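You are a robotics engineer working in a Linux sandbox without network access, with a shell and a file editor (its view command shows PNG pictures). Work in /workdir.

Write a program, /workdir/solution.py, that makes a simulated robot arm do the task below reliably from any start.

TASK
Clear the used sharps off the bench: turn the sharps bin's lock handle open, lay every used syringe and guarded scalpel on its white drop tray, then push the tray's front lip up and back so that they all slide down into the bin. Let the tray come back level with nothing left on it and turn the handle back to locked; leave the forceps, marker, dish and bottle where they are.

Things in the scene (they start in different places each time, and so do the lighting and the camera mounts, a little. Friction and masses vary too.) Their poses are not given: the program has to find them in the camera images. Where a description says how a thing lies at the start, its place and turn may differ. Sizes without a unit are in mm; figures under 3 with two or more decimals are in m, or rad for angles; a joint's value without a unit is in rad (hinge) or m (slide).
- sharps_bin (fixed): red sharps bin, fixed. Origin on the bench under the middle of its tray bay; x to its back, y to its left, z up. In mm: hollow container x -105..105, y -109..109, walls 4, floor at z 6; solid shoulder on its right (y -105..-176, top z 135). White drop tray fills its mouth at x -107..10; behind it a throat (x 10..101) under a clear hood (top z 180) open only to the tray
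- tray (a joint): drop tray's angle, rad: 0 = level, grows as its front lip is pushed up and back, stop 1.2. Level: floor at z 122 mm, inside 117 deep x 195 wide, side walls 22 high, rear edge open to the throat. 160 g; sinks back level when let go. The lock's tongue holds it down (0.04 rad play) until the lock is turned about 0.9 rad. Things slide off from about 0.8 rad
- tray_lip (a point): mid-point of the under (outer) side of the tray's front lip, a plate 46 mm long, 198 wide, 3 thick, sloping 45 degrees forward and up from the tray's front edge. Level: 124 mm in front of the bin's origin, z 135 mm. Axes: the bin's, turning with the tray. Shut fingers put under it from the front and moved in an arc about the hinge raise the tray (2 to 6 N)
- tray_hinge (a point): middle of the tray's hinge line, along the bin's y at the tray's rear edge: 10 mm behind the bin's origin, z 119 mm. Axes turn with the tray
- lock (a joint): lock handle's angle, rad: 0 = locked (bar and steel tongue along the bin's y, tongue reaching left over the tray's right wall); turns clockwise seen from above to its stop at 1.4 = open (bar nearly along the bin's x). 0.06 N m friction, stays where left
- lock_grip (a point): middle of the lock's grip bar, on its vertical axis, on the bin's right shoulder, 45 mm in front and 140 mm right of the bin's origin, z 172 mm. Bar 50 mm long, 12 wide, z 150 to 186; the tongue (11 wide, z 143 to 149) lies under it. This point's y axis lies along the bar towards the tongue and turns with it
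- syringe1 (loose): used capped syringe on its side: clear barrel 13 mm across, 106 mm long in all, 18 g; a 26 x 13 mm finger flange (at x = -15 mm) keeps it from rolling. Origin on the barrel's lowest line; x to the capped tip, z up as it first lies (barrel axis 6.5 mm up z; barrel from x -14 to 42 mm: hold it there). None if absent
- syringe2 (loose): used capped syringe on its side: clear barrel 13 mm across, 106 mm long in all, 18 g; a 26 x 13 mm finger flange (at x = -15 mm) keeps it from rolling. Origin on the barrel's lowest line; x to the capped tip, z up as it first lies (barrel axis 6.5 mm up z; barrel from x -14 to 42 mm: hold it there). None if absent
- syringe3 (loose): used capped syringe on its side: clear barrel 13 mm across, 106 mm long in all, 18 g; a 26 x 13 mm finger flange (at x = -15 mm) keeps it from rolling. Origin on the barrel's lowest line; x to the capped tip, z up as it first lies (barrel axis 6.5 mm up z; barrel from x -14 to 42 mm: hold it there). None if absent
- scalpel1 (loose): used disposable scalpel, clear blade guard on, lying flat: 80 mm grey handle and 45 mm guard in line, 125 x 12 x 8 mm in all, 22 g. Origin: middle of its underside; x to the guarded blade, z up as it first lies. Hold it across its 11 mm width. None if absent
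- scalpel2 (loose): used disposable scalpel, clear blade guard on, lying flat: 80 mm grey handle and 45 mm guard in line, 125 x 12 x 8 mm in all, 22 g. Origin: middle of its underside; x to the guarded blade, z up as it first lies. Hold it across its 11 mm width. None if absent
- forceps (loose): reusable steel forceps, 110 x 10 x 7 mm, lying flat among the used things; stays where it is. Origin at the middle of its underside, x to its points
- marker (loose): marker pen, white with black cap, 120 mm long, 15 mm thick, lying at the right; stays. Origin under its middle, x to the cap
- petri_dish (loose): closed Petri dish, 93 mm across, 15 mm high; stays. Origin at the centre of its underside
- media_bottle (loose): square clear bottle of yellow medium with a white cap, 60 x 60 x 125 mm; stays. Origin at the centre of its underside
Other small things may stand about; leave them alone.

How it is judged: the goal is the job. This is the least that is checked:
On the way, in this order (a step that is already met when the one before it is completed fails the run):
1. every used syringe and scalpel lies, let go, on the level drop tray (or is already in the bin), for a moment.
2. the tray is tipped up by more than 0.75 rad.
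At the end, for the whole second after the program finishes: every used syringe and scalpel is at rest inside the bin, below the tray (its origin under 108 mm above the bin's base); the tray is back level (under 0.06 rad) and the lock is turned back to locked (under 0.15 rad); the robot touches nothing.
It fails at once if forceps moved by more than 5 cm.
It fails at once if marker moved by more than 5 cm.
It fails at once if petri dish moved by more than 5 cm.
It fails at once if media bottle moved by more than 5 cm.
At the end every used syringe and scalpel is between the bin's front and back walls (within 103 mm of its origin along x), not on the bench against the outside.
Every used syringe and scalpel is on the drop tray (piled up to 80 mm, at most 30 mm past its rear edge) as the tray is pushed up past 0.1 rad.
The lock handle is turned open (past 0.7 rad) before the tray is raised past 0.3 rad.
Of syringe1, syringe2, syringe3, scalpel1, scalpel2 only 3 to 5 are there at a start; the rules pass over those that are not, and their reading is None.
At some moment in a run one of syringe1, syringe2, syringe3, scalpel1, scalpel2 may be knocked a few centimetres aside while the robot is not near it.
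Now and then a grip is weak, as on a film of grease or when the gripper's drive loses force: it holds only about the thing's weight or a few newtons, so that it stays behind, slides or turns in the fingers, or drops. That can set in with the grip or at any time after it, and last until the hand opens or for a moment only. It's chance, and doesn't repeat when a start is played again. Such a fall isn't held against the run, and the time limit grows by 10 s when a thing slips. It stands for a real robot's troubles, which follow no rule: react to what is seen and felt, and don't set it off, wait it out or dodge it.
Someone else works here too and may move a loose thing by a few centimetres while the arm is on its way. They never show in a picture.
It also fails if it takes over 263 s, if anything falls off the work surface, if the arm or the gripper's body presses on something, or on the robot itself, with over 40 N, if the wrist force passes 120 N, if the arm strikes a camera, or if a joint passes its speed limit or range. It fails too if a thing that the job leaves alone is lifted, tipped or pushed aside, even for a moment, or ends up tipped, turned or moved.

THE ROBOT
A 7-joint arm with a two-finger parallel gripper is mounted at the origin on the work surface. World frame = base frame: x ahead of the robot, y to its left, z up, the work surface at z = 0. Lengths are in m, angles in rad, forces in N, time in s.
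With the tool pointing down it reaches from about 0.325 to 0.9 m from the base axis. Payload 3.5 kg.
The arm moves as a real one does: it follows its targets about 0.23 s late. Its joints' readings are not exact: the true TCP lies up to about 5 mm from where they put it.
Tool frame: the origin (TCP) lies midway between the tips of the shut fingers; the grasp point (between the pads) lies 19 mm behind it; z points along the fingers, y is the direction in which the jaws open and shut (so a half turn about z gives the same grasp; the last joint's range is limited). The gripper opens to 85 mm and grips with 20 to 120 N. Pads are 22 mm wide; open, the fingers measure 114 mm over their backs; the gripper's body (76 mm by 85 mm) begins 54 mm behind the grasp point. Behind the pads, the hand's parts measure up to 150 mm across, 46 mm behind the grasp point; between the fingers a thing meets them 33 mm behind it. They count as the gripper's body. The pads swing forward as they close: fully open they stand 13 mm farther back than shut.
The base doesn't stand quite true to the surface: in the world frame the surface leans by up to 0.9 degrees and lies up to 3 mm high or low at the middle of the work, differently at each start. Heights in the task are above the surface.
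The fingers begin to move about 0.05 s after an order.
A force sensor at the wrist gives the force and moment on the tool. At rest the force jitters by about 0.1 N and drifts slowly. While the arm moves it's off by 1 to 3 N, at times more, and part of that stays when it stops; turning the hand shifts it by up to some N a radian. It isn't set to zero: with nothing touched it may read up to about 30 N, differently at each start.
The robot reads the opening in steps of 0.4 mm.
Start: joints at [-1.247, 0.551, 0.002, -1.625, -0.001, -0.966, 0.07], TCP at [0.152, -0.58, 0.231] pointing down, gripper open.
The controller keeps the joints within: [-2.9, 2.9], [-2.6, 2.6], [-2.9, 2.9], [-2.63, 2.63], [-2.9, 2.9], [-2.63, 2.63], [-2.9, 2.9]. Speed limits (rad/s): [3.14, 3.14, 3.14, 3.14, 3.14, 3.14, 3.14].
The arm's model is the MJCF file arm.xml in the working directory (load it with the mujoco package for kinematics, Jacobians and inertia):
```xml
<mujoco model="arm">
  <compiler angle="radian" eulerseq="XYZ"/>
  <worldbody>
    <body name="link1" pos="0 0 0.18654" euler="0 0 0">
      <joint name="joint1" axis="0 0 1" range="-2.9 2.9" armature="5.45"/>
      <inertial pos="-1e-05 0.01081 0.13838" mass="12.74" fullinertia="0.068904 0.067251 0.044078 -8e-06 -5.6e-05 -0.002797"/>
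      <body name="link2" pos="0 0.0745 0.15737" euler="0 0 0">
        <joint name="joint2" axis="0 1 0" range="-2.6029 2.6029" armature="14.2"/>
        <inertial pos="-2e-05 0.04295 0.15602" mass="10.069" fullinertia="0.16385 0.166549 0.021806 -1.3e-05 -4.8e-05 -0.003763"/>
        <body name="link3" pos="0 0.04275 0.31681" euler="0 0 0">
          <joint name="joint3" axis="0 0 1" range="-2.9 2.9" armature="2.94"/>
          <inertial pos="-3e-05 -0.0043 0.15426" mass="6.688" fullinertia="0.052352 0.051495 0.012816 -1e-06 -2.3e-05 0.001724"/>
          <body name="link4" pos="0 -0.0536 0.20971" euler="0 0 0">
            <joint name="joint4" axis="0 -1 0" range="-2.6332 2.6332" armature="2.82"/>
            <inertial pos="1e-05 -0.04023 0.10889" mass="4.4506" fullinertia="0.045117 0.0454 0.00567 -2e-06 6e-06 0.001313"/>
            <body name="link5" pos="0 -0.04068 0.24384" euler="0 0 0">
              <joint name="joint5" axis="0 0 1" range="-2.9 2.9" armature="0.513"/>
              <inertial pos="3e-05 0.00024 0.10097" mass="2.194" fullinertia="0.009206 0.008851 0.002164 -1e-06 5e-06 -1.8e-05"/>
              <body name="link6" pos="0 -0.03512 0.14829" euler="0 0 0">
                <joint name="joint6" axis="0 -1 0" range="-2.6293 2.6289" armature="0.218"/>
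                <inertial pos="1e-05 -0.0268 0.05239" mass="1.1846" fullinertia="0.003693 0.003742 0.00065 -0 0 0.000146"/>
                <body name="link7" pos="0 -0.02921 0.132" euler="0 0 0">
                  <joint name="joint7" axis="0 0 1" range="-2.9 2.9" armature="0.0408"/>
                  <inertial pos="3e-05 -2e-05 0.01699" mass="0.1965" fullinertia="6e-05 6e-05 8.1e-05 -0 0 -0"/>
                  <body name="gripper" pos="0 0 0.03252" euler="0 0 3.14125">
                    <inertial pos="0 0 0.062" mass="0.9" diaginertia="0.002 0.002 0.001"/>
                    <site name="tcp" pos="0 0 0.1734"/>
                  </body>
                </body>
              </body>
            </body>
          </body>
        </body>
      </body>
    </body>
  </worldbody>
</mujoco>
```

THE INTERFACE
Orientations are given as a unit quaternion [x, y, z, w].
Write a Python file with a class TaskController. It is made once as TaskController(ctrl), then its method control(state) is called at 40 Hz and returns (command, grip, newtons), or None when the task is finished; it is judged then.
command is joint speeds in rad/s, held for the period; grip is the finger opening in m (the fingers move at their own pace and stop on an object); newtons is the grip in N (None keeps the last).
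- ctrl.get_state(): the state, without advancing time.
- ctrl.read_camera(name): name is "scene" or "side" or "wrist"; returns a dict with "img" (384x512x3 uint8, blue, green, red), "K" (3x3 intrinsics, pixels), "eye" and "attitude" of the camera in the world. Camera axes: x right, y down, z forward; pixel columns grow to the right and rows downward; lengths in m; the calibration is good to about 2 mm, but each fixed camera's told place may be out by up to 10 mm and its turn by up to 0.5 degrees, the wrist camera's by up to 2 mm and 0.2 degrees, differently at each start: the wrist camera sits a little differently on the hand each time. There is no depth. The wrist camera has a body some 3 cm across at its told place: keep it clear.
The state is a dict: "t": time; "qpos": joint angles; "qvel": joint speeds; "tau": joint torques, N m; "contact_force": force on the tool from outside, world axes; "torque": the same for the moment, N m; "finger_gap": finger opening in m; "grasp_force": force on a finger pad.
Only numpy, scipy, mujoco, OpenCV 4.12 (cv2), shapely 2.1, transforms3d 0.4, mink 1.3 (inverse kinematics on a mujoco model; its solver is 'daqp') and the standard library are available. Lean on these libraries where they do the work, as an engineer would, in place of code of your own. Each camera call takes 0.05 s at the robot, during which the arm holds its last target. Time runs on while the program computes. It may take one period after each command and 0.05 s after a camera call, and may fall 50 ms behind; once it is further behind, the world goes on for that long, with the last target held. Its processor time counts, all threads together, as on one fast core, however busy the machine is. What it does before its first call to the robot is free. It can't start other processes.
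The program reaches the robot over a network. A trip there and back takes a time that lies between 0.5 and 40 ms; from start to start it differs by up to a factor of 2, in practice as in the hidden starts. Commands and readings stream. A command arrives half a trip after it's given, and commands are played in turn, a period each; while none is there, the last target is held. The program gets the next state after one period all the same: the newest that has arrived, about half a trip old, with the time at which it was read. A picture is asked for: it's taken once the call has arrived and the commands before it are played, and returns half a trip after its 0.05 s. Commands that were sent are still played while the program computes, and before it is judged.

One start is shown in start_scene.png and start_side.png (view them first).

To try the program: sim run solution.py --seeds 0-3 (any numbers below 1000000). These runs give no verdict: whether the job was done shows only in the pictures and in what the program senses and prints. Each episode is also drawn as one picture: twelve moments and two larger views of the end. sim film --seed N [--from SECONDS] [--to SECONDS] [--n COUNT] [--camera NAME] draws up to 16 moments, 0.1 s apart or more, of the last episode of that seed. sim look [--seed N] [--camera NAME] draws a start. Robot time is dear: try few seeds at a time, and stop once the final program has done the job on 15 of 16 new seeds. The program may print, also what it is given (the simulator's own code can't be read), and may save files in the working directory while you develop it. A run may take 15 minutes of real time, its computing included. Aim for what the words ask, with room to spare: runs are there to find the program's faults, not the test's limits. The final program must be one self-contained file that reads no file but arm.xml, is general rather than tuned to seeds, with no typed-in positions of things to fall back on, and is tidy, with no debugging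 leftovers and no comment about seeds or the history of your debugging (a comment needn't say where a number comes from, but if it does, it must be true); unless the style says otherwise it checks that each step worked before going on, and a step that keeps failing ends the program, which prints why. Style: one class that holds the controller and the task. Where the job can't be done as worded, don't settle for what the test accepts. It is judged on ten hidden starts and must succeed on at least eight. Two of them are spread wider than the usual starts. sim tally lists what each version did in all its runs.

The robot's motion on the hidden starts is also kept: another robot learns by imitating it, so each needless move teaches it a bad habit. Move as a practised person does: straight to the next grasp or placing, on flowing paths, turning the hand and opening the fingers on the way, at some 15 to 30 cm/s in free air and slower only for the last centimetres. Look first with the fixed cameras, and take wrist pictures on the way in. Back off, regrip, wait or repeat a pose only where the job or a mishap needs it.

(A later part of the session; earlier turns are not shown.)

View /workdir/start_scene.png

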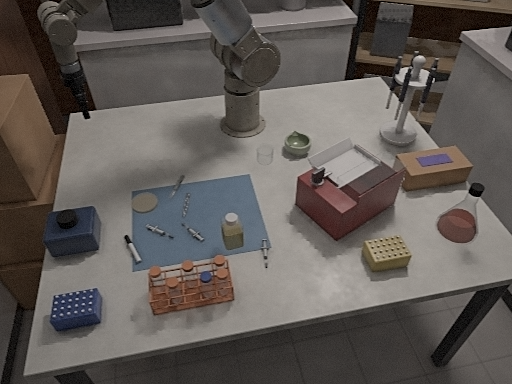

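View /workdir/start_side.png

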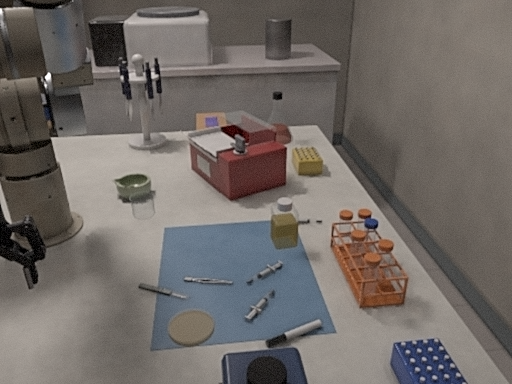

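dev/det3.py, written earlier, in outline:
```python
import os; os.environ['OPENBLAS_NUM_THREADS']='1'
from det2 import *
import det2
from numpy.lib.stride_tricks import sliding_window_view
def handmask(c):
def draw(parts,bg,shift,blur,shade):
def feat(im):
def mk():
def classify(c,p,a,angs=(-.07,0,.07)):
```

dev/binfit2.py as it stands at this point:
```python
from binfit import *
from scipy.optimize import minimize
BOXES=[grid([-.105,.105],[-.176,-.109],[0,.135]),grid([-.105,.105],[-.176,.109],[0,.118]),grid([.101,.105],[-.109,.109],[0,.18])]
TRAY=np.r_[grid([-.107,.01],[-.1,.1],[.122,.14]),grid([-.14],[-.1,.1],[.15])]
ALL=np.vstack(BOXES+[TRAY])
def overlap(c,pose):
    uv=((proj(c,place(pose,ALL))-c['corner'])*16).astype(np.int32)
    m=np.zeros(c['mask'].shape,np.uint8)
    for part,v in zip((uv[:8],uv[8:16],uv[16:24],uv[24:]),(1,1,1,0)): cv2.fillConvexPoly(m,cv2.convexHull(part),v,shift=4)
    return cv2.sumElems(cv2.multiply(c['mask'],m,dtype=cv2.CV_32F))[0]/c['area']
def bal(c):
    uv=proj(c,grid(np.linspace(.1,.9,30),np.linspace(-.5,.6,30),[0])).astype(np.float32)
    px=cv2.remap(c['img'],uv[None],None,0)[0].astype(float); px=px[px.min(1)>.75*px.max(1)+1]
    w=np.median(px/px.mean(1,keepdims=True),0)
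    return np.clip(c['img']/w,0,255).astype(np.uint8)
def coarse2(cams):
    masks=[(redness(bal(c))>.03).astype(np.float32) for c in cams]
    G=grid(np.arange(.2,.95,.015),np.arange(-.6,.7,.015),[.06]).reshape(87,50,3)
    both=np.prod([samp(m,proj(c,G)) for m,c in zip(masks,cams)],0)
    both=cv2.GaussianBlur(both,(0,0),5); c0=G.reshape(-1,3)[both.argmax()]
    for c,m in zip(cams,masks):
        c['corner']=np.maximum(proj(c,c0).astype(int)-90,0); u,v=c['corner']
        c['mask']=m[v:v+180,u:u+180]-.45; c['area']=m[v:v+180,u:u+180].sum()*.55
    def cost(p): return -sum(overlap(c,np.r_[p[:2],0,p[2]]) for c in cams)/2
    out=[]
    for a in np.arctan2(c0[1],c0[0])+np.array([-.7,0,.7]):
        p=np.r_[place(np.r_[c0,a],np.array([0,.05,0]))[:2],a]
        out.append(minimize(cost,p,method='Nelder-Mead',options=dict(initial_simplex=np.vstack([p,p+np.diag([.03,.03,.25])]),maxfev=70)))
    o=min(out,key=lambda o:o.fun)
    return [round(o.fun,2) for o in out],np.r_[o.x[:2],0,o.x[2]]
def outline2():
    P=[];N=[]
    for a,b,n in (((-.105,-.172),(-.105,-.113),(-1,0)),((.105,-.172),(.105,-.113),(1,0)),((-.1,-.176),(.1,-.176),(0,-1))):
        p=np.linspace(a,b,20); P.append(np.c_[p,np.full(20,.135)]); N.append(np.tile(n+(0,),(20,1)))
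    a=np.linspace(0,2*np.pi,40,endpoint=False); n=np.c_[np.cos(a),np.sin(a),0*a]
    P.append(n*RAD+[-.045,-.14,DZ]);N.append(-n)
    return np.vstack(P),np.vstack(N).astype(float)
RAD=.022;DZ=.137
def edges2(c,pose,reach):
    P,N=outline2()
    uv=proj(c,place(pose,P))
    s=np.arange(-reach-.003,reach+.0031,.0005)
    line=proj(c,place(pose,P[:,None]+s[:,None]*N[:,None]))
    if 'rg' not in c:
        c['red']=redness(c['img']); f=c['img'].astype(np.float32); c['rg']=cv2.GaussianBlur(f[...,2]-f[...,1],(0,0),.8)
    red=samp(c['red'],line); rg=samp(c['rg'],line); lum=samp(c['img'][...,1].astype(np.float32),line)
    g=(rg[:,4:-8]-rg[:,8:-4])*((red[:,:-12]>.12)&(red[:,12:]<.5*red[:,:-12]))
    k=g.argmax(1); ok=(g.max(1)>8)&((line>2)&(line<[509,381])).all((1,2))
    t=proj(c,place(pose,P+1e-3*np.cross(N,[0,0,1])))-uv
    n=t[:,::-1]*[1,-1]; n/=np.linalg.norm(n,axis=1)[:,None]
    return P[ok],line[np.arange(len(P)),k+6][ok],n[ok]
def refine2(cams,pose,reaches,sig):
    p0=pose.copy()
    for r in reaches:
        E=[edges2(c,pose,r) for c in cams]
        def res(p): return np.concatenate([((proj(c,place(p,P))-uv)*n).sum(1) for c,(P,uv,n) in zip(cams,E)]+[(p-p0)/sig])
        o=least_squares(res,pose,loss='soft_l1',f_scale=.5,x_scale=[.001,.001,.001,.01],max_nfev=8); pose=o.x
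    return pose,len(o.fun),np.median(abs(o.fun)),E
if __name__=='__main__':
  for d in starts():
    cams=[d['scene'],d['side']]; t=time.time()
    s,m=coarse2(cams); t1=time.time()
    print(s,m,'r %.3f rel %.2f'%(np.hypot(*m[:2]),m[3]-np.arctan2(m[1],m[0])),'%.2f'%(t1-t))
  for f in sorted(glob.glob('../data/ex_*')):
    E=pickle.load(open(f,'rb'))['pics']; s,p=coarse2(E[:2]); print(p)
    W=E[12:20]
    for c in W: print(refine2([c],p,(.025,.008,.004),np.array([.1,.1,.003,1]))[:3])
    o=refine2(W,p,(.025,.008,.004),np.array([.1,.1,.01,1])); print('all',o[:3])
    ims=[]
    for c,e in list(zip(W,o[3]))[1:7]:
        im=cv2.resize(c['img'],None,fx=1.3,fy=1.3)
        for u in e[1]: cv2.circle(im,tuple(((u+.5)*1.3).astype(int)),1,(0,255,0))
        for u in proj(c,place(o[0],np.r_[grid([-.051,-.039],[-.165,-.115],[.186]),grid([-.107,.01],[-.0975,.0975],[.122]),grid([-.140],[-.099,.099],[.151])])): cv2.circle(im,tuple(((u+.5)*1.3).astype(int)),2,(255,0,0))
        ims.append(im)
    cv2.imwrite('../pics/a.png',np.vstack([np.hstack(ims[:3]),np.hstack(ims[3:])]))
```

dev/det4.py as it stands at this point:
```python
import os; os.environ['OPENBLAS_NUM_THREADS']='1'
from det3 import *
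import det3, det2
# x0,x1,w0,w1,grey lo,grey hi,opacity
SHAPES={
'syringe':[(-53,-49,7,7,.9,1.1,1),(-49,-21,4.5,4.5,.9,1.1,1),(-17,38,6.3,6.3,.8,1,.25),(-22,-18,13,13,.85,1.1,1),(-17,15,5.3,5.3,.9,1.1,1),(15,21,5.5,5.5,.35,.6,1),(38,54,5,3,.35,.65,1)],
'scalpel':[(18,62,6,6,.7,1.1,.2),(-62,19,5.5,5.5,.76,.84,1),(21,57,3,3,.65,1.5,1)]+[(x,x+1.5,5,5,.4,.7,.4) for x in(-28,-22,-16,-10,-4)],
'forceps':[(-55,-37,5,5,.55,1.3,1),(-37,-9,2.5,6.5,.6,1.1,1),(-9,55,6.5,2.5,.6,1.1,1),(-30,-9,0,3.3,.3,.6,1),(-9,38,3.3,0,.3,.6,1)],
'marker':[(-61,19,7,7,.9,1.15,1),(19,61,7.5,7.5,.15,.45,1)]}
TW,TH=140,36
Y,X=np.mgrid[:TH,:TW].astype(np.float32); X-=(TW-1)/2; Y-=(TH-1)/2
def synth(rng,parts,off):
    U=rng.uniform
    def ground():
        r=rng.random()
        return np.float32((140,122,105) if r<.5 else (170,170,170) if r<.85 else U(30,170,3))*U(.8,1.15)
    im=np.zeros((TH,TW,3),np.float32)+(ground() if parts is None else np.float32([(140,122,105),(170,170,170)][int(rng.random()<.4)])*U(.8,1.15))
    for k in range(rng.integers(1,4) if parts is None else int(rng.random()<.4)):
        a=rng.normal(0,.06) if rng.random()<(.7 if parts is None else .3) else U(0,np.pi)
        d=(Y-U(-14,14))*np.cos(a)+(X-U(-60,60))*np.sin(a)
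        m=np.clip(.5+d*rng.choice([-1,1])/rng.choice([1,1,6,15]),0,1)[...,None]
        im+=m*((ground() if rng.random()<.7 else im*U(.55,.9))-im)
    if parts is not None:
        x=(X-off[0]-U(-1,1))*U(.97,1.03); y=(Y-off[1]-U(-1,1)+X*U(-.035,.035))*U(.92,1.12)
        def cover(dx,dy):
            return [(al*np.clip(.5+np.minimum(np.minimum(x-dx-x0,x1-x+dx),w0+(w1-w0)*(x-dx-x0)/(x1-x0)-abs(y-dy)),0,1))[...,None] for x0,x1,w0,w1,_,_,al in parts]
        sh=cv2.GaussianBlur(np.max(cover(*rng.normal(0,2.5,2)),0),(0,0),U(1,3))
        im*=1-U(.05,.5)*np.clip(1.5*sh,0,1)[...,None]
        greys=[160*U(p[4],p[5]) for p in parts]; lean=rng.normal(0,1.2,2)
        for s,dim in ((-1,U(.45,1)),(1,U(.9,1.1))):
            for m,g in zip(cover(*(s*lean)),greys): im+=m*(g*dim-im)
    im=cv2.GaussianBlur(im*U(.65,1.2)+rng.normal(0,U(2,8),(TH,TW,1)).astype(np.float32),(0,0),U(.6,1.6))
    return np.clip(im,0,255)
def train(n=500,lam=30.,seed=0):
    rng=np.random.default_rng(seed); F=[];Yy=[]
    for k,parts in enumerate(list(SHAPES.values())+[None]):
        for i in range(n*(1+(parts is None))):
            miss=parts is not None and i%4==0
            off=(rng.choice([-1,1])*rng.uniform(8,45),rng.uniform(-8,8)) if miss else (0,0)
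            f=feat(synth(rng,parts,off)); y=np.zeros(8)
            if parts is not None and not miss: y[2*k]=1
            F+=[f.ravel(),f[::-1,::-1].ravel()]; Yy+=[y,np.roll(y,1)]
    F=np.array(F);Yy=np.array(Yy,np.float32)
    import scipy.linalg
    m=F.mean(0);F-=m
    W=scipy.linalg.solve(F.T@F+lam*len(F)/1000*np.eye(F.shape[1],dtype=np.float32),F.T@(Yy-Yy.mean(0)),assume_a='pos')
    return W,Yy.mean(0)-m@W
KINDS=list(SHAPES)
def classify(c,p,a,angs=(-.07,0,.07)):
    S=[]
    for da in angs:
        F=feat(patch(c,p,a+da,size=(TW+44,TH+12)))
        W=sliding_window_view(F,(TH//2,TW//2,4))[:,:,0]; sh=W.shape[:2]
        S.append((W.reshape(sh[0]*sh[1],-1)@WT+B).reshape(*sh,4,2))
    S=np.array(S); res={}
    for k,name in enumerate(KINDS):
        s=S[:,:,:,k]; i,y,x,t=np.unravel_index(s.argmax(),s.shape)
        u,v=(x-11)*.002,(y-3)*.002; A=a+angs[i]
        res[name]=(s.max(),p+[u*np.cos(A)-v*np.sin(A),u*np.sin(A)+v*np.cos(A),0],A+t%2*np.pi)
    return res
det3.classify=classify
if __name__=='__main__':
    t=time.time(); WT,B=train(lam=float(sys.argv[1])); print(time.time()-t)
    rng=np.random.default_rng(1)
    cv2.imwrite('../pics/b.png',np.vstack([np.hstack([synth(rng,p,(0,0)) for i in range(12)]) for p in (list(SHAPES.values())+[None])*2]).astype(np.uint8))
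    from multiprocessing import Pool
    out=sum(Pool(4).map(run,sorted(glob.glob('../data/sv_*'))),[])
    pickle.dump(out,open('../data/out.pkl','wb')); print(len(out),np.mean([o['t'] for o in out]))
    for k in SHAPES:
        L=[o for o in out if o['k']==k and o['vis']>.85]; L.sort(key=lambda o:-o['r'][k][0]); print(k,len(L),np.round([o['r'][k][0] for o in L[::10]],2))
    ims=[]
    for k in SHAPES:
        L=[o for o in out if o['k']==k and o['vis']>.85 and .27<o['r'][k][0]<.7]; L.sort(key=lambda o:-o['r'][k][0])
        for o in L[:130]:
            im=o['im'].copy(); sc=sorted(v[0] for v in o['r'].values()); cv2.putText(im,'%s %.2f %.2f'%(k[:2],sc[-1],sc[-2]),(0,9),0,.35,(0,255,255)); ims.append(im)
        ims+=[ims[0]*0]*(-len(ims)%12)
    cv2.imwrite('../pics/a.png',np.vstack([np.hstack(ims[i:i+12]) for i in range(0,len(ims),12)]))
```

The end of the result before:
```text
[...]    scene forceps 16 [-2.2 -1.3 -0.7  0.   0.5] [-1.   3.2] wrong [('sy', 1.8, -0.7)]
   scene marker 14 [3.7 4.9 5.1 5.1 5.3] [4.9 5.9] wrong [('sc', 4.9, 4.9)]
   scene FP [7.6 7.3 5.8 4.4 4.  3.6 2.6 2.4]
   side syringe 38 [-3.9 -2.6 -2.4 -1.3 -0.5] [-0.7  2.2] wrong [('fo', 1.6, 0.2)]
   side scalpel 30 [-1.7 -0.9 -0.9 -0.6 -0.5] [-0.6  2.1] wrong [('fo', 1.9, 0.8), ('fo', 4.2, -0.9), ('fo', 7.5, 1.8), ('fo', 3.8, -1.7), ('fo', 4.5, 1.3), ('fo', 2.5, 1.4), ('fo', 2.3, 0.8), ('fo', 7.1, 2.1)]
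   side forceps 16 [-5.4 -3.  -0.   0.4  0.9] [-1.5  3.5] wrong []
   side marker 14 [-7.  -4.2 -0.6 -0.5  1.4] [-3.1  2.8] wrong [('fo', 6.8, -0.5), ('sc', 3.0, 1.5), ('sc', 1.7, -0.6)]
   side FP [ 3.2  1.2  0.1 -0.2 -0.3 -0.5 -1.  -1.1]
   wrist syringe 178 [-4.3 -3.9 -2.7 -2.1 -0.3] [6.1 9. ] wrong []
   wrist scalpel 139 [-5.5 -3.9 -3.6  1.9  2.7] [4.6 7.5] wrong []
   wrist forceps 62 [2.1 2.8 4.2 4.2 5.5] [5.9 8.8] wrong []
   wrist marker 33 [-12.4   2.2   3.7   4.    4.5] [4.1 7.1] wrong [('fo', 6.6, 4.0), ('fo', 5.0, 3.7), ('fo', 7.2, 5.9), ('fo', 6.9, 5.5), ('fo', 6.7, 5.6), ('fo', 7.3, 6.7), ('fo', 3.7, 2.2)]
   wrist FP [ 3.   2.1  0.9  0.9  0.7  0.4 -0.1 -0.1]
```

```bash
cd /workdir/dev; cat > o6.py <<'E'
from det3 import *
import binfit2
ims=[]
for f in sorted(glob.glob('../data/sv_*'))[:4]:
    E,b=load(f); W=E[-5:-2]
    o=refine2(W,b,(.025,.008,.004),np.array([.1,.1,.01,1])); o2=refine2(E[-5:],o[0],(.008,.004),np.array([.1,.1,.01,1])); print(o[0],o2[0])
    for c,e in list(zip(E[-5:],o2[3]))[1:]:
        u0=proj(c,place(o[0],np.array([-.0,-.14,.135]))).astype(int)-[120,80]
        im=cv2.warpAffine(c['img'],np.array([[2,0,-2*u0[0]+.5],[0,2,-2*u0[1]+.5]]),(480,320),flags=cv2.INTER_CUBIC)
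        for u in e[1]: cv2.circle(im,tuple(((u-u0+.5)*2).astype(int)),1,(0,255,0),-1)
        for u in proj(c,place(o2[0],outline2()[0])): cv2.circle(im,tuple(((u-u0+.5)*2).astype(int)),1,(255,0,0),-1)
        ims.append(im)
cv2.imwrite('../pics/a.png',np.vstack([np.hstack(ims[i*4:i*4+4]) for i in range(4)]))
E
python o6.py
```

View /workdir/pics/a.png

```text
[ 0.5331  0.19   -0.0027  0.4913] [ 0.5334  0.1886 -0.0019  0.4955]
[ 0.5659  0.2249 -0.0117  0.4106] [ 0.5665  0.2208 -0.0073  0.4159]
[ 0.5129  0.1854 -0.0051  0.459 ] [ 0.5123  0.1833 -0.0043  0.4667]
[ 0.6425  0.1361 -0.0073  0.4134] [ 0.6412  0.1306 -0.0045  0.4239]
```

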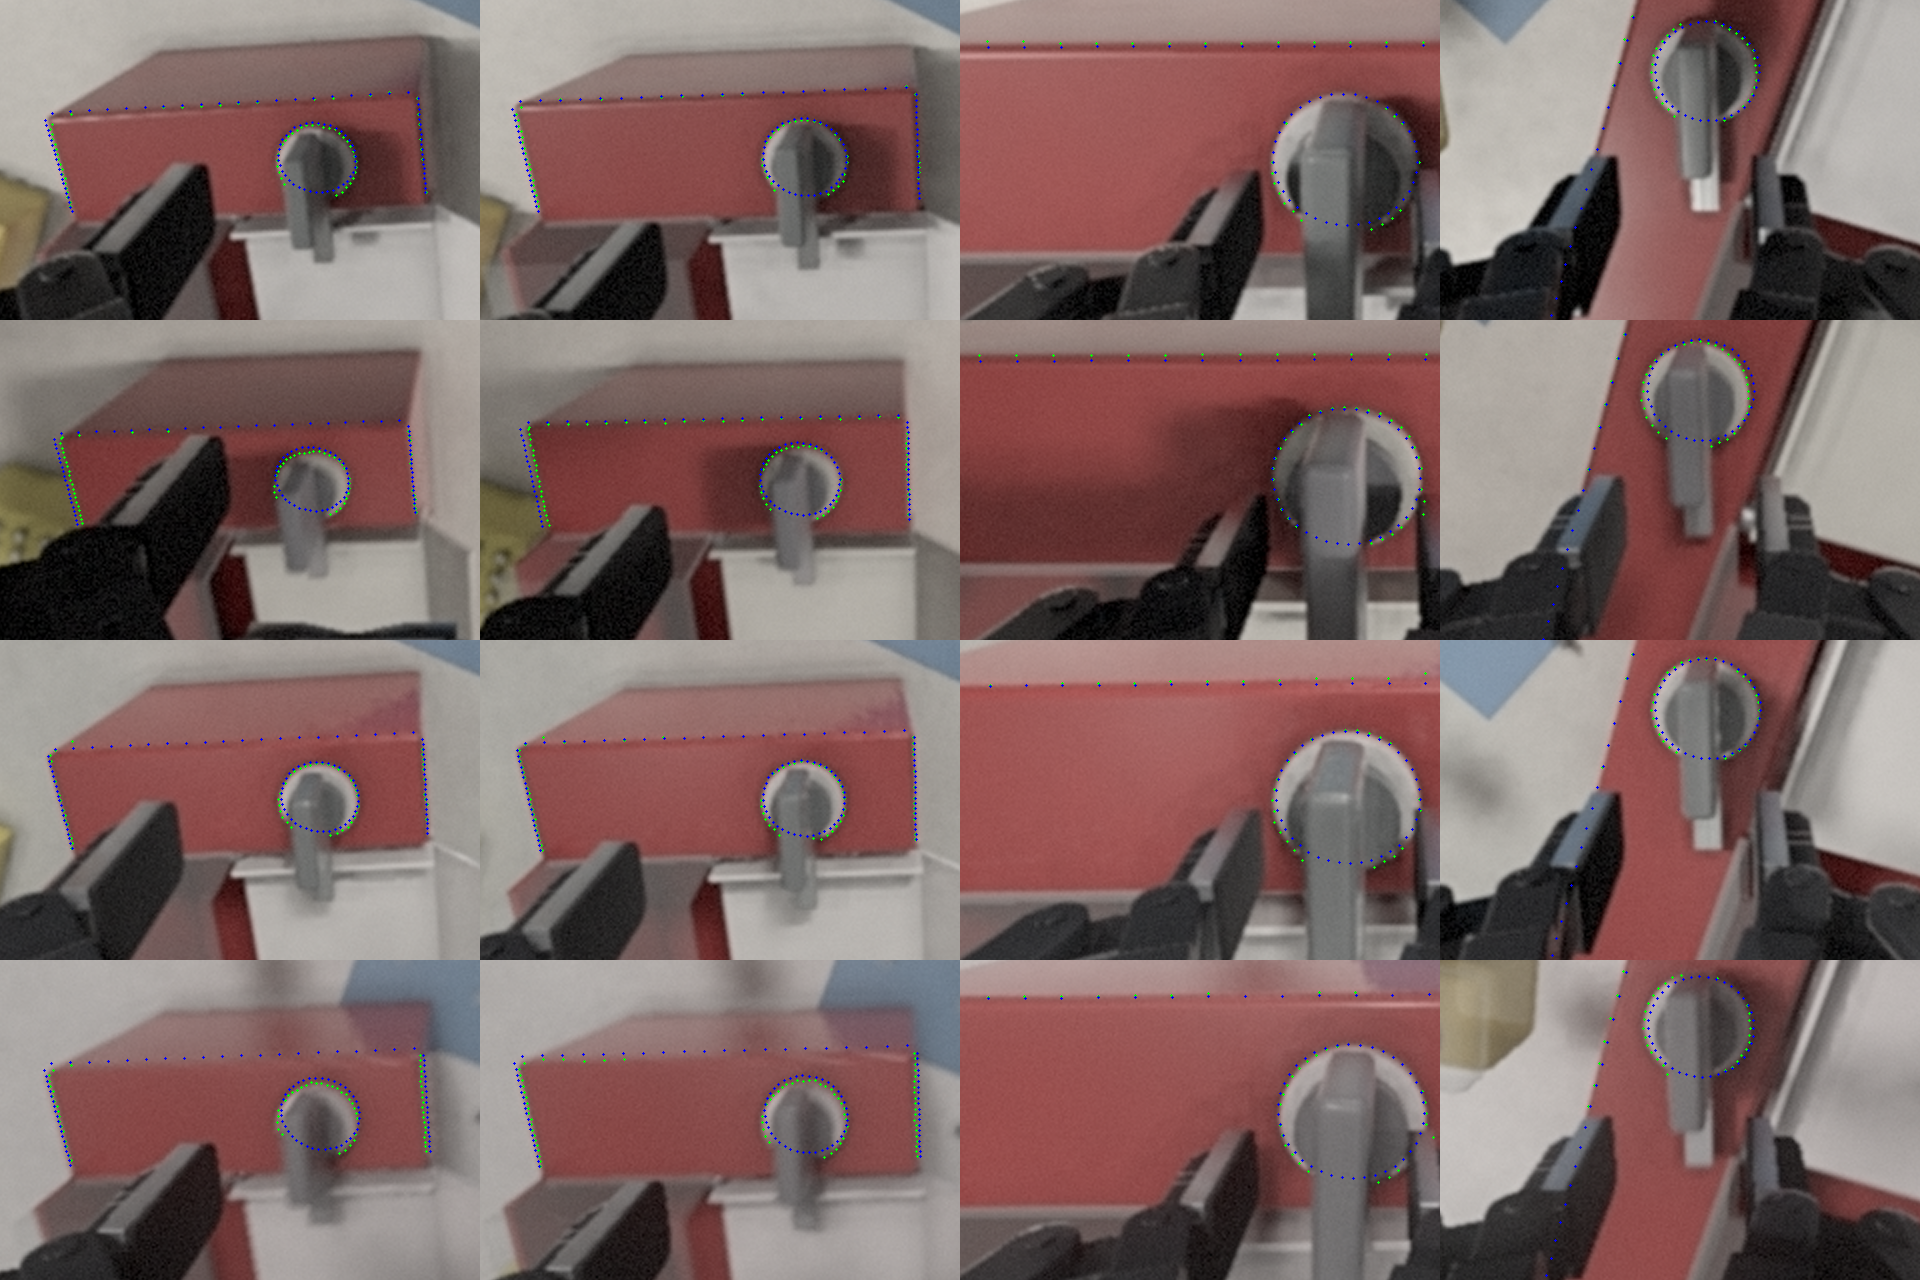

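```bash
cd /workdir/dev; cat > o7.py <<'E'
from det3 import *
import binfit2
runs=[]
for f in sorted(glob.glob('../data/sv_*'))+sorted(glob.glob('../data/ex_*')):
    E,b=load(f); W=E[-5:] if 'sv' in f else E[12:20]
    o=refine2(W,b,(.025,.008,.004,.004),np.array([.1,.1,.01,1])); runs.append((o[0],W,o[3]))
def model(P,t):
    P=P.copy(); disc=P[:,2]>.136; L=np.array([-.045,-.14])
    P[disc,:2]=L+(P[disc,:2]-L)*(1+t[3]/.022); P[disc,2]+=t[4]
    P[P[:,0]==-.105,0]+=t[0];P[P[:,0]==.105,0]-=t[1];P[P[:,1]==-.176,1]+=t[2]
    return P
def res(x,usek):
    t=x[:6]; r=[]
    for i,(p,W,E) in enumerate(runs):
        for c,(P,uv,n) in zip(W,E):
            K=np.array(c['K']); q=(proj(c,place(x[6+4*i:10+4*i],model(P,t)))-K[:2,2])/K[0,0]
            q=q*(1+usek*t[5]*(q*q).sum(1,keepdims=True))*K[0,0]+K[:2,2]
            r.append(((q-uv)*n).sum(1))
    return np.concatenate(r+[t*10])
for k in (0,1):
    o=least_squares(res,np.r_[np.zeros(6),np.concatenate([r[0] for r in runs])],args=(k,),loss='soft_l1',f_scale=.5,x_scale=.001,max_nfev=15)
    print(o.x[:6],o.cost,np.median(abs(o.fun)),'z',o.x[8::4])
E
python o7.py
```

```text
[ 0.0009  0.0015  0.0007 -0.      0.0057  0.    ] 1241.4588635211553 0.5323288213307843 z [-0.001  -0.0079 -0.0032 -0.0032  0.0003 -0.0056 -0.0041 -0.0043 -0.0023 -0.0017 -0.002  -0.0075 -0.0053 -0.0042 -0.0043 -0.0051 -0.0002 -0.0047]
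[ 0.0009  0.0014  0.0007 -0.      0.0057 -0.0004] 1241.394174499206 0.5314638664376005 z [-0.001  -0.0078 -0.0032 -0.0032  0.0003 -0.0056 -0.0041 -0.0043 -0.0023 -0.0017 -0.0021 -0.0075 -0.0053 -0.0042 -0.0043 -0.0051 -0.0002 -0.0047]
```

```bash
cd /workdir/dev; sed -i 's/q=q\*(1+usek\*t\[5\]/q=q*(1+usek*20*t[5]/; s/\[t\*10\]/[t*1]/; s/for k in (0,1)/for k in (1,)/' o7.py; python o7.py
cat > o8.py <<'E'
from det3 import *
# straightness of mat edges in wrist pictures
for f in sorted(glob.glob('../data/ex_*')):
  E=pickle.load(open(f,'rb'))['pics']
  for c in (E[10],E[11],E[12],E[13]):
    im=c['img'].astype(np.float32); m=cv2.GaussianBlur((im[...,0]-im[...,2])/im.sum(2),(0,0),1)
    cs,_=cv2.findContours((m>.04).astype(np.uint8),cv2.RETR_EXTERNAL,cv2.CHAIN_APPROX_NONE); k=max(cs,key=len)[:,0]
    ap=cv2.approxPolyDP(k,5,True)[:,0]
    for a,b in zip(ap,np.roll(ap,1,0)):
        L=np.linalg.norm(a-b)
        if L<170: continue
        d=(b-a)/L; n=np.array([-d[1],d[0]]); off=(a-[254,189])@n; n*=np.sign(off)
        u=(k-a)@d; v=(k-a)@n; s=(abs(v)<6)&(u>8)&(u<L-8); q=np.polyfit(u[s],v[s],2)
        if np.std(v[s]-np.polyval(q,u[s]))>.01: print(int(L),int(abs(off)),'k1 %.3f'%(q[0]*293**2/abs(off)),'sd %.2f'%np.std(v[s]-np.polyval(q,u[s])))
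E
python o8.py
```

```text
[ 0.0009  0.0014  0.0007 -0.      0.0057 -0.    ] 1241.392375619262 0.5314656162687642 z [-0.001  -0.0078 -0.0032 -0.0032  0.0003 -0.0056 -0.0041 -0.0043 -0.0023 -0.0017 -0.0021 -0.0075 -0.0053 -0.0042 -0.0043 -0.0051 -0.0002 -0.0047]
280 42 k1 -0.053 sd 0.29
236 78 k1 -0.001 sd 0.29
269 49 k1 -0.021 sd 0.33
240 28 k1 -0.044 sd 0.30
239 14 k1 -0.175 sd 0.48
224 130 k1 -0.050 sd 0.32
248 40 k1 -0.080 sd 0.31
237 189 k1 -0.015 sd 0.46
231 78 k1 -0.092 sd 0.33
271 45 k1 -0.106 sd 0.35
273 189 k1 -0.019 sd 0.69
237 28 k1 0.013 sd 0.29
178 202 k1 0.012 sd 0.29
197 184 k1 -0.010 sd 0.28
241 14 k1 -0.098 sd 0.28
/workdir/dev/o8.py:6: RuntimeWarning: invalid value encountered in divide
  im=c['img'].astype(np.float32); m=cv2.GaussianBlur((im[...,0]-im[...,2])/im.sum(2),(0,0),1)
```

```bash
cd /workdir; cat > solution.py <<'E'
"""Clears used syringes and scalpels off the bench into a sharps bin with a lockable drop tray.

The fixed cameras find the bin and the tall things. Wrist pictures taken in flight refine the bin and
find the sharps; a small network, trained at start-up on drawings of their outlines, tells them from
the forceps and the marker. The job is one generator that yields once per control period.

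A hand pose is [x, y, z, yaw, tilt_x, tilt_y]: fingers down, turned by yaw, then leaned by the rotation
vector (tilt_x, tilt_y, 0). The bin's pose is [x, y, z, yaw].
"""
from collections import deque
from itertools import product
from types import SimpleNamespace

import cv2
import mink
import mujoco
import numpy as np
from numpy.lib.stride_tricks import sliding_window_view
from scipy.optimize import least_squares, minimize
from scipy.spatial.transform import Rotation
from scipy.special import softmax

# Arm and hand
DT = 0.025
START_JOINTS = np.array([-1.247, 0.551, 0.002, -1.625, -0.001, -0.966, 0.07])
SHOULDER, HAND_LENGTH, MIN_WRIST_REACH = np.array([0, 0, 0.344]), 0.338, 0.30
MAX_WRIST_ANGLE = 2.78
FAST, NEAR, TOUCH, TURN_RATE = 0.29, 0.17, 0.012, 1.5
PICK_OPENING, LOCK_OPENING, PICK_FORCE, LOCK_FORCE = 0.028, 0.040, 30.0, 20.0
CAMERA_PLACE = np.array([0.0779, 0.0157, -0.1416])  # in the tool frame
CAMERA_AXES = Rotation.from_rotvec([-0.2415, -0.2411, 1.5559]).as_matrix()
# The hand at PICK_OPENING as prisms that run back along the tool axis: centre x, y, half size x, y, front z.
HAND = np.array([[0, 0, 0.012, 0.023, 0], [0, 0, 0.016, 0.029, -0.018], [0, 0, 0.020, 0.044, -0.042],
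                 [0, 0, 0.020, 0.059, -0.055], [0, 0, 0.020, 0.072, -0.065], [0, 0, 0.038, 0.043, -0.073],
                 [0.05, 0.016, 0.048, 0.02, -0.122], [0, 0, 0.055, 0.055, -0.173]])
LOADED_HAND = np.vstack([HAND, [0, 0, 0.070, 0.013, 0.004]])
UP = np.array([0, 0, 1.0, 0, 0, 0])

# The bin, in its own frame; boxes are (x range, y range, z range).
RED_BOXES = [((-0.105, 0.105), (-0.176, -0.109), (0, 0.135)), ((-0.105, 0.105), (-0.176, 0.109), (0, 0.118)),
             ((0.101, 0.105), (-0.109, 0.109), (0, 0.180))]
TRAY_CORNERS = np.array([*product((-0.107, 0.010), (-0.1, 0.1), (0.122, 0.140)),
                         (-0.140, -0.1, 0.151), (-0.140, 0.1, 0.151)])
SOLID_BOXES = [RED_BOXES[0], ((-0.105, 0.105), (-0.109, 0.109), (0, 0.118)),
               ((0.010, 0.105), (-0.109, 0.109), (0.150, 0.180)),  # hood
               ((-0.107, 0.010), (-0.101, -0.098), (0.141, 0.141)), ((-0.107, 0.010), (0.098, 0.109), (0.141, 0.141)),
               ((-0.140, -0.137), (-0.099, 0.099), (0.151, 0.151)),  # edge of the lip
               ((-0.070, -0.020), (-0.153, -0.127), (0.160, 0.186))]  # open lock handle
LOCK_AXIS, LOCK_GRIP_Z, LOCK_BAR, LOCK_OPEN = np.array([-0.045, -0.140]), 0.158, 0.012, 1.25
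HINGE, LIP = np.array([0.010, 0, 0.119]), np.array([-0.124, 0, 0.135])
TRAY_FLOOR, BIN_TOP = 0.122, 0.129
LANES = (0.002, 0.035, -0.031, 0.068, -0.064)  # where along the bin's y the sharps are laid

# Outlines in mm from a thing's middle: x from, x to, half width at each, grey range, opacity.
OUTLINES = {
    "syringe": [(-17, 38, 6.3, 6.3, 0.8, 1.0, 0.25), (-53, -49, 7, 7, 0.9, 1.1, 1), (-49, -21, 4.5, 4.5, 0.9, 1.1, 1),
                (-22, -18, 13, 13, 0.85, 1.1, 1), (-17, 15, 5.3, 5.3, 0.9, 1.1, 1), (15, 21, 5.5, 5.5, 0.35, 0.6, 1),
                (38, 54, 5, 3, 0.35, 0.65, 1)],
    "scalpel": [(18, 62, 6, 6, 0.7, 1.1, 0.25), (-62, 19, 5.5, 5.5, 0.74, 0.84, 1), (21, 57, 3, 3, 0.65, 1.5, 1),
                *[(x, x + 1, 5, 5, 0.6, 0.78, 1) for x in range(-28, 0, 6)]],
    "forceps": [(-55, -37, 5, 5, 0.55, 1.3, 1), (-37, -9, 2.5, 6.5, 0.6, 1.1, 1), (-9, 55, 6.5, 2.5, 0.6, 1.1, 1),
                (-30, -9, 0, 3.3, 0.3, 0.6, 1), (-9, 38, 3.3, 0, 0.3, 0.6, 1)],
    "marker": [(-61, 19, 7, 7, 0.9, 1.15, 1), (19, 61, 7.5, 7.5, 0.15, 0.45, 1)],
}
KINDS = list(OUTLINES)
# Per kind of sharp: half length, width, and the places along it to hold it by, best first.
SHARPS = {"syringe": (0.053, 0.013, (0.002, 0.012, 0.022)), "scalpel": (0.0625, 0.011, (-0.005, 0.006, -0.017, -0.030))}
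PATCH_W, PATCH_H = 140, 36  # the network's window, mm
SCAN_CELL, SCAN_SIZE, SCAN_ANGLES = 0.003, 256, np.arange(20) * np.pi / 20
SEEN, CERTAIN = 1.5, 4.0  # log odds
MAP_CORNER, MAP_CELL, MAP_SIZE = np.array([0.1, -0.7, 0]), 0.005, (180, 280)
TALL, LOW = 0.125, 0.015
MAX_TRIES = 4


class TaskController:
    def __init__(self, ctrl):
        cv2.setNumThreads(1)
        self.ctrl = ctrl
        model = mujoco.MjModel.from_xml_path("arm.xml")
        self.target, self.measured = mink.Configuration(model), mink.Configuration(model)
        self.tool_task = mink.FrameTask("tcp", "site", position_cost=1.0, orientation_cost=0.5)
        self.posture_task = mink.PostureTask(model, cost=[1e-3, 1e-3, 0.01, 1e-3, 0.01, 1e-3, 1e-3], gain=0.05)
        self.posture_task.set_target(START_JOINTS)
        self.limits = [mink.ConfigurationLimit(model, min_distance_from_limits=0.04),
                       mink.VelocityLimit(model, {f"joint{i}": 2.2 for i in range(1, 8)})]
        self.plan = deque()  # hand poses still to come, one per period
        self.recent = deque(maxlen=10)  # their running mean is what the arm follows
        self.opening, self.newtons = 0.085, LOCK_FORCE
        self.state = None

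        self.network = self.train_network()
        self.bar_spectra = [self.bar_spectrum(angle) for angle in SCAN_ANGLES]
        self.white = {}
        self.bin = self.bin_points = self.tall_zone = self.coloured = None
        self.things = []  # long thin things seen on the bench or astray on the bin
        self.laid = []  # sharps on the tray
        self.lost_at = []  # places where a sharp went missing
        self.touches = []  # points of the bench felt by the fingertips
        self.steps = self.job()

    def control(self, state):
        self.state = state
        self.measured.update(state["qpos"])
        try:
            next(self.steps)
        except StopIteration:
            return None
        except RuntimeError as reason:
            print(f"Stopped at {state['t']:.1f} s: {reason}")
            return None
        return self.joint_speeds(), self.opening, self.newtons

    # ------------------------------------------------------------------ the job

    def job(self):
        self.take_over_arm()
        self.survey_with_fixed_cameras()
        yield from self.open_lock()
        yield from self.load_tray()
        yield from self.empty_tray()
        yield from self.turn_lock(LOCK_OPEN, 0.0)
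        self.move([self.goal() + 0.07 * UP], NEAR)
        yield from self.settle(0.01)
        print(f"Done: {len(self.laid)} sharps tipped into the bin, tray level and locked.")

    def open_lock(self):
        """Flies over the bench to the lock, mapping the sharps on the way, and turns it open."""
        start, above = self.goal(), self.lock_pose(0.0, -LOCK_OPEN, 0.235)
        bend = np.r_[above[0], start[1] + 0.14, 0.31, start[3:]]
        self.move(self.curve(start, (start + bend) / 2 + 0.04 * UP, bend, above + 0.1 * UP, above))
        views = []
        for share in (0.72, 0.56, 0.40, 0.24, 0.10) * np.array(len(self.plan)):
            while len(self.plan) > share:
                yield
            views.append(self.picture("wrist"))
            yield from self.update_bench(views[-1])
        self.opening = LOCK_OPENING
        for _ in range(MAX_TRIES):
            yield from self.follow()
            views.append(self.picture("wrist"))
            if self.refine_bin(views[-2:]):
                break
            yield from self.settle()
        else:
            raise RuntimeError("the wrist camera can't make out the bin's lock")
        self.move([self.lock_pose(0.0, -LOCK_OPEN, 0.205)], NEAR)
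        yield
        yield from self.update_bench(views[-1])
        yield from self.turn_lock(0.0, LOCK_OPEN)
        self.move([self.goal() + 0.035 * UP], NEAR)

    def turn_lock(self, start, end):
        """From above the handle: grips it, turns it, and lets go. Pads that lie flat on the bar show its angle."""
        grip = self.lock_pose(start, start - end, LOCK_GRIP_Z)
        self.opening, self.newtons = LOCK_OPENING, LOCK_FORCE
        self.move([grip], 0.11)
        if (yield from self.follow_until_contact(15.0)):
            raise RuntimeError("the fingers struck something on the way down to the lock handle")
        for _ in range(MAX_TRIES):
            yield from self.shut_fingers()
            self.move([np.r_[grip[:3], grip[3] + start - end, 0, 0]])
            yield from self.settle()
            turned = abs(self.state["finger_gap"] - LOCK_BAR) < 0.0015
            yield from self.open_fingers(PICK_OPENING)
            if turned:
                return
        raise RuntimeError("the lock handle doesn't turn with the hand")

    def load_tray(self):
        """Lays sharps on the tray until none is left on the bench and all that were seen are accounted for."""
        expected = max(3, sum(thing.evidence > 2 * CERTAIN for thing in self.sharps()))
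        looks = None
        for _ in range(30):
            if self.sharps():
                item = min(self.sharps(), key=lambda t: t.tries + np.linalg.norm(t.place - self.bin[:3]))
                yield from self.transfer(item)
                looks = None
            elif len(self.laid) >= expected or looks == []:
                if len(self.laid) < expected:
                    print("A sharp seen earlier is nowhere on the bench; going on with those on the tray.")
                return
            else:
                looks = self.search_places() if looks is None else looks
                yield from self.look_at(looks.pop(0))
        raise RuntimeError("sharps keep turning up outside the tray")

    def search_places(self):
        """Where sharps went missing, the ring round the last such place, then the bin and the rest of the bench."""
        last = self.lost_at[-1] if self.lost_at else self.in_world([-0.1, -0.35, 0])
        ring = [last + step for step in ([0.12, 0, 0], [0, -0.15, 0], [-0.12, 0, 0], [0, 0.15, 0])]
        around_bin = self.in_world([[-0.05, -0.25, 0], [-0.2, -0.1, 0], [-0.05, 0, 0], [-0.2, 0.15, 0]])
        return [*self.lost_at[:-4:-1], *ring, *around_bin]

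    def look_at(self, place):
        """Brings the wrist camera over a place and looks for sharps on the bench and on top of the bin."""
        bearing = np.arctan2(place[1], place[0])
        reach = np.clip(np.hypot(*place[:2]), 0.38, 0.75)
        pose = np.r_[reach * np.cos(bearing), reach * np.sin(bearing), 0.25, self.goal()[3], 0, 0]
        pose[3] = self.nearest_yaw(pose, period=2 * np.pi) if abs(self.wrist_angle(pose)) < 2 else bearing
        self.opening = PICK_OPENING
        self.move(self.route(pose, HAND))
        yield from self.settle(0.02)
        view = self.picture("wrist")
        yield from self.update_bench(view)
        yield from self.update_bin_top(view)

    def transfer(self, item):
        """One try at taking a sharp to the tray."""
        item.tries += 1
        if item.tries > MAX_TRIES:
            raise RuntimeError(f"the {item.kind} at {item.place[:2].round(3)} can't be picked up")
        grasp = yield from self.approach(item)
        if grasp is None or not (yield from self.pick(item, grasp)):
            return
        self.things.remove(item)
        if not (yield from self.carry_and_lay(item, grasp)):
            print(f"The {item.kind} slipped out of the fingers; looking for it.")
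            self.lost_at.append(self.tcp())
            self.halt()
            self.opening = PICK_OPENING
            yield from self.look_at(self.lost_at[-1])

    def approach(self, item):
        """Flies to just above a sharp, correcting the course from wrist pictures. None if it isn't there."""
        self.opening, self.newtons = PICK_OPENING, PICK_FORCE
        grasp = self.choose_grasp(item)
        yield
        self.move(self.route(self.backed_off(grasp.pose, 0.13), HAND))
        self.move([self.backed_off(grasp.pose, 0.05)], NEAR)
        distances = deque([0.30, 0.22, 0.145])
        for _ in range(3 + MAX_TRIES):
            due = distances.popleft() if distances else 0.145
            if distances and np.linalg.norm(self.tcp() - grasp.pose[:3]) < due - 0.03:
                continue
            while np.linalg.norm(self.tcp() - grasp.pose[:3]) > due and self.is_moving():
                yield
            view = self.picture("wrist")
            yield from (self.update_bin_top if item.on_bin else self.update_bench)(view)
            if item not in self.sharps():
                moved = [t for t in self.sharps() if t.last_view is view and t.kind == item.kind]
                self.halt()
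                self.move([self.backed_off(self.goal(), 0.0 if moved else 0.03)], NEAR)
                return None
            before, grasp = grasp, self.choose_grasp(item, grasp)
            self.steer(grasp.pose - before.pose)
            if distances:
                continue
            if item.last_view is view and np.linalg.norm(grasp.pose[:3] - before.pose[:3]) < 0.015:
                return grasp
            self.plan.clear()
            self.move([self.backed_off(grasp.pose, 0.12)], NEAR)
            yield from self.settle(0.01)
        return None

    def pick(self, item, grasp):
        """Lowers the fingertips until they feel the surface, and closes them just above it."""
        if grasp.clearance < -0.004:
            raise RuntimeError(f"there is no room for the hand round the {item.kind} at {item.place[:2].round(3)}")
        width = SHARPS[item.kind][1]
        doubt = 0.006 if self.touches and not item.on_bin else 0.009
        for height, speed in ((0.035, NEAR), (doubt + 0.012, 0.09), (doubt, 0.035)):
            self.move([self.backed_off(grasp.pose, height)], speed)
        self.move([self.backed_off(grasp.pose, doubt) - (doubt + 0.014) * UP], TOUCH)
        touched = yield from self.follow_until_contact(7.0)
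        height = self.tcp()[2] - grasp.pose[2]
        if touched and height < 0.016:
            sink = abs(np.sin(grasp.roll)) * (PICK_OPENING - width) / 2
            self.halt(np.r_[self.tcp()[:2], self.tcp()[2] + 0.0022, grasp.pose[3:]])
            yield from self.wait(0.1)
            self.move([self.goal() - sink * UP], 0.02)
            yield from self.shut_fingers()
            if abs(self.state["finger_gap"] - width) < 0.0045:
                if not item.on_bin:
                    self.touches.append(np.r_[grasp.pose[:2], self.bench_height(item.place) + height])
                return True
            yield from self.open_fingers(max(PICK_OPENING, self.state["finger_gap"] + 0.008))
        print(f"Missed the {item.kind}; looking again.")
        self.halt()
        self.move([self.backed_off(self.goal(), 0.12)], NEAR)
        yield from self.settle(0.01)
        return False

    def carry_and_lay(self, item, grasp):
        """Brings a sharp in over the lip and lays it lengthwise in a free lane. False if it is lost on the way."""
        half_length, width, _ = SHARPS[item.kind]
        lane = max(LANES, key=lambda y: min([0.028] + [abs(y - t.lane) for t in self.laid]))
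        options = []
        for half_turns in (0, 1, -1):
            yaw = self.bin[3] + half_turns * np.pi
            x = -0.101 + half_length + grasp.along * np.cos(half_turns * np.pi)
            z = TRAY_FLOOR + 0.005 + 0.011 * abs(np.sin(grasp.pitch))
            pose = np.r_[self.in_world([x, lane, z]), yaw, self.tilt(yaw, grasp.pitch, 0)]
            leans_on_hood = self.axes(pose)[:2, 2] @ [np.cos(self.bin[3]), np.sin(self.bin[3])] < -0.1
            options.append((abs(half_turns) + 2 * leans_on_hood + 4 * (abs(self.wrist_angle(pose)) > MAX_WRIST_ANGLE),
                            abs(yaw - grasp.pose[3]), pose))
        down = min(options, key=lambda option: option[:2])[2]
        to_front = -np.r_[np.cos(self.bin[3]), np.sin(self.bin[3]), 0, 0, 0, 0]
        entry = down + 0.030 * to_front + 0.042 * UP
        self.move([self.backed_off(self.goal(), 0.025)], NEAR)
        self.move(self.route(entry, LOADED_HAND, arrive_from=to_front + 0.4 * UP))
        self.move([down + 0.008 * to_front + 0.012 * UP], 0.12)
        self.move([down], 0.05)
        held = lambda: self.state["finger_gap"] > 0.005
        while len(self.plan) > 8 and held():
            yield
        if held() and (yield from self.follow_until_contact(8.0, use_pads=False, abort=lambda: not held())):
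            self.halt()
        if not held():
            return False
        yield from self.open_fingers(width + 0.009)
        self.laid.append(SimpleNamespace(lane=lane))
        self.move([self.goal() + 0.03 * UP], NEAR)
        while self.plan:
            yield
        return True

    def empty_tray(self):
        """Tips the tray with the shut fingers under its lip and lowers it again; ends above the lock handle."""
        for top in (1.08, 1.13, 1.13):
            arc = np.array([self.lip_pose(angle) for angle in np.linspace(0, top, 24)])
            ready = self.lip_pose(0, gap=0.028)
            self.opening = 0.0
            self.move(self.route(ready, HAND[:1], arrive_from=UP - self.backed_off(ready, 0.0) + self.backed_off(ready, 1.0)))
            self.move(arc[:1], 0.08)
            self.move(arc[1:14], 0.13)
            self.move(arc[14:], 0.07)
            if (yield from self.follow_until_contact(30.0, use_pads=False)):
                raise RuntimeError("the tray doesn't give way")
            yield from self.wait(0.6)
            self.move(arc[:1:-1], NEAR)
            clear = self.lip_pose(0.05, gap=0.022)
            self.move([clear], 0.12)
            above = self.lock_pose(LOCK_OPEN, LOCK_OPEN, 0.205, near=clear[3])
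            self.move(self.curve(clear, self.backed_off(clear, 0.12), above + 0.09 * UP, above))
            while len(self.plan) > 30:
                yield
            self.opening = LOCK_OPENING
            while len(self.plan) > 4:
                yield
            view = self.picture("wrist")
            found = yield from self.detect(view, self.bin[2] + BIN_TOP, self.visible(view, on_bin=True))
            if not any(self.is_on_tray(t) and t.score > CERTAIN for t in found):
                return
            print("Something is still on the tray; tipping it again.")
        raise RuntimeError("a sharp stays on the tray")

    # ------------------------------------------------------------------ where to put the hand

    def lock_pose(self, angle, turn, z, near=None):
        """Jaws across the handle at a lock angle, leaving the last joint room to change the hand's yaw by turn."""
        pose = np.r_[self.in_world([*LOCK_AXIS, z]), self.bin[3] - np.pi / 2 - angle, 0, 0]
        pose[3] = self.nearest_yaw(pose, turn, near)
        return pose

    def lip_pose(self, angle, gap=0.0):
        """The fingertips' leading edge on the lip at a tray angle, pointing as far under it as the elbow allows."""
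        edge = self.in_world(HINGE + Rotation.from_rotvec([0, angle, 0]).apply(LIP - HINGE) - [gap, 0, 0])
        for lean in np.arange(0.5, 0.1, -0.005):
            pose = np.r_[edge, self.bin[3], self.tilt(self.bin[3], -lean, 0)]
            axes = self.axes(pose)
            pose[:3] -= 0.011 * axes[:, 0]
            if np.linalg.norm(pose[:3] - HAND_LENGTH * axes[:, 2] - SHOULDER) > MIN_WRIST_REACH:
                break
        return pose

    def choose_grasp(self, item, before=None):
        """The plainest grasp that keeps the hand off everything else; on the way in, the hand's side is kept."""
        surface = self.bin[2] + 0.135 if item.on_bin else self.bench_height(item.place)
        tall, low = self.obstacles(item.place, 0.17, but=item)
        direction = np.array([np.cos(item.yaw), np.sin(item.yaw), 0])
        yaws = item.yaw + np.pi * np.arange(-3, 4)
        if before is None:
            yaws = [y for y in yaws if abs(self.wrist_angle(np.r_[item.place, y])) < MAX_WRIST_ANGLE - 0.15]
            effort = lambda yaw: 0.25 * (abs(yaw - self.goal()[3]) + abs(yaw - self.bin[3]))
        else:
            yaws = [yaws[np.abs(yaws - before.pose[3]).argmin()]]
            effort = lambda yaw: 0.0
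        leans = [(0, 0), *((s * a, 0) for a in (0.2, 0.4, 0.55) for s in (1, -1)),
                 *((0, s * a) for a in (0.15, 0.3, 0.45, 0.6) for s in (1, -1)), *product((0.3, -0.3), repeat=2)]
        holds = SHARPS[item.kind][2]
        options = []
        for yaw, hold, (pitch, roll) in product(yaws, holds, leans):
            cost = effort(yaw) + 50 * abs(hold - holds[0]) + 3 * abs(pitch) + 6 * abs(roll)
            if before is not None and (hold, pitch, roll) == (before.hold, before.pitch, before.roll):
                cost -= 0.6
            options.append((cost, yaw, hold, pitch, roll))
        best = None
        for cost, yaw, hold, pitch, roll in sorted(options):
            if best is not None and cost >= best.cost:
                break
            lift = 0.011 * abs(np.sin(pitch)) + (PICK_OPENING / 2 + 0.007) * abs(np.sin(roll))
            pose = np.r_[(item.place + hold * direction)[:2], surface + lift, yaw, self.tilt(yaw, pitch, roll)]
            clearance = self.clearance(pose, HAND, tall)
            cost += 500 * max(0, 0.010 - clearance) + 250 * np.clip(0.004 - self.clearance(pose, HAND, low), 0, 0.01)
            if best is None or cost < best.cost:
                best = SimpleNamespace(pose=pose, cost=cost, clearance=clearance, hold=hold, pitch=pitch, roll=roll,
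                                       along=hold * np.cos(yaw - item.yaw))
        return best

    def route(self, end, shape, arrive_from=None):
        """The lowest smooth arc from the end of the plan to a pose that keeps a shape clear of the tall things."""
        start = self.goal()
        leave = self.backed_off(start, 1.0) - start
        arrive = self.backed_off(end, 1.0) - end if arrive_from is None else arrive_from
        span = np.linalg.norm(end[:2] - start[:2])
        points = self.obstacles((start[:3] + end[:3]) / 2, span / 2 + 0.15)[0]
        wanted = min(0.02, *(self.clearance(pose, shape, points) - 0.002 for pose in (start, end)))
        rise, reach = max(end[2] - start[2], 0), min(0.3 * span, 0.1)
        for extra in (0, 0.03, 0.06, 0.1, 0.15, 0.2):
            path = self.curve(start, start + (0.8 * rise + 0.3 * reach + extra) * leave,
                              end + (reach + max(start[2] - end[2], 0) / 2) * arrive + extra * UP, end)
            if all(self.clearance(pose, shape, points) > wanted for pose in path[2:-1:2]):
                break
        return path

    def obstacles(self, centre, radius, but=None):
        """Points of the tall things and of the low things near a place."""
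        tall_cells = self.coloured & self.tall_zone
        rim = self.map_points(tall_cells - cv2.erode(tall_cells, None))
        tall = np.vstack([self.bin_points, self.map_points(tall_cells)[::7] + [0, 0, TALL],
                          *(rim[::2] + [0, 0, z] for z in (0.03, 0.06, 0.09, TALL))])
        low = [self.map_points(self.coloured - tall_cells) + [0, 0, LOW]]
        for thing in self.things:
            if thing is not but and thing.evidence > CERTAIN:
                outline = self.grid(np.linspace(-0.058, 0.058, 16), (-0.007, 0.007), [0.008])
                low.append(self.transform(np.r_[thing.place, thing.yaw], outline))
        return [p[np.linalg.norm(p[:, :2] - centre[:2], axis=1) < radius] for p in (tall, np.vstack(low))]

    def clearance(self, pose, shape, points):
        """How far a shape held at a pose stays from the nearest point; negative if the point is inside."""
        local = (points - pose[:3]) @ self.axes(pose)
        x, y, z = local[(np.abs(local[:, :2]) < 0.13).all(axis=1) & (local[:, 2] < 0.04)].T[:, :, None]
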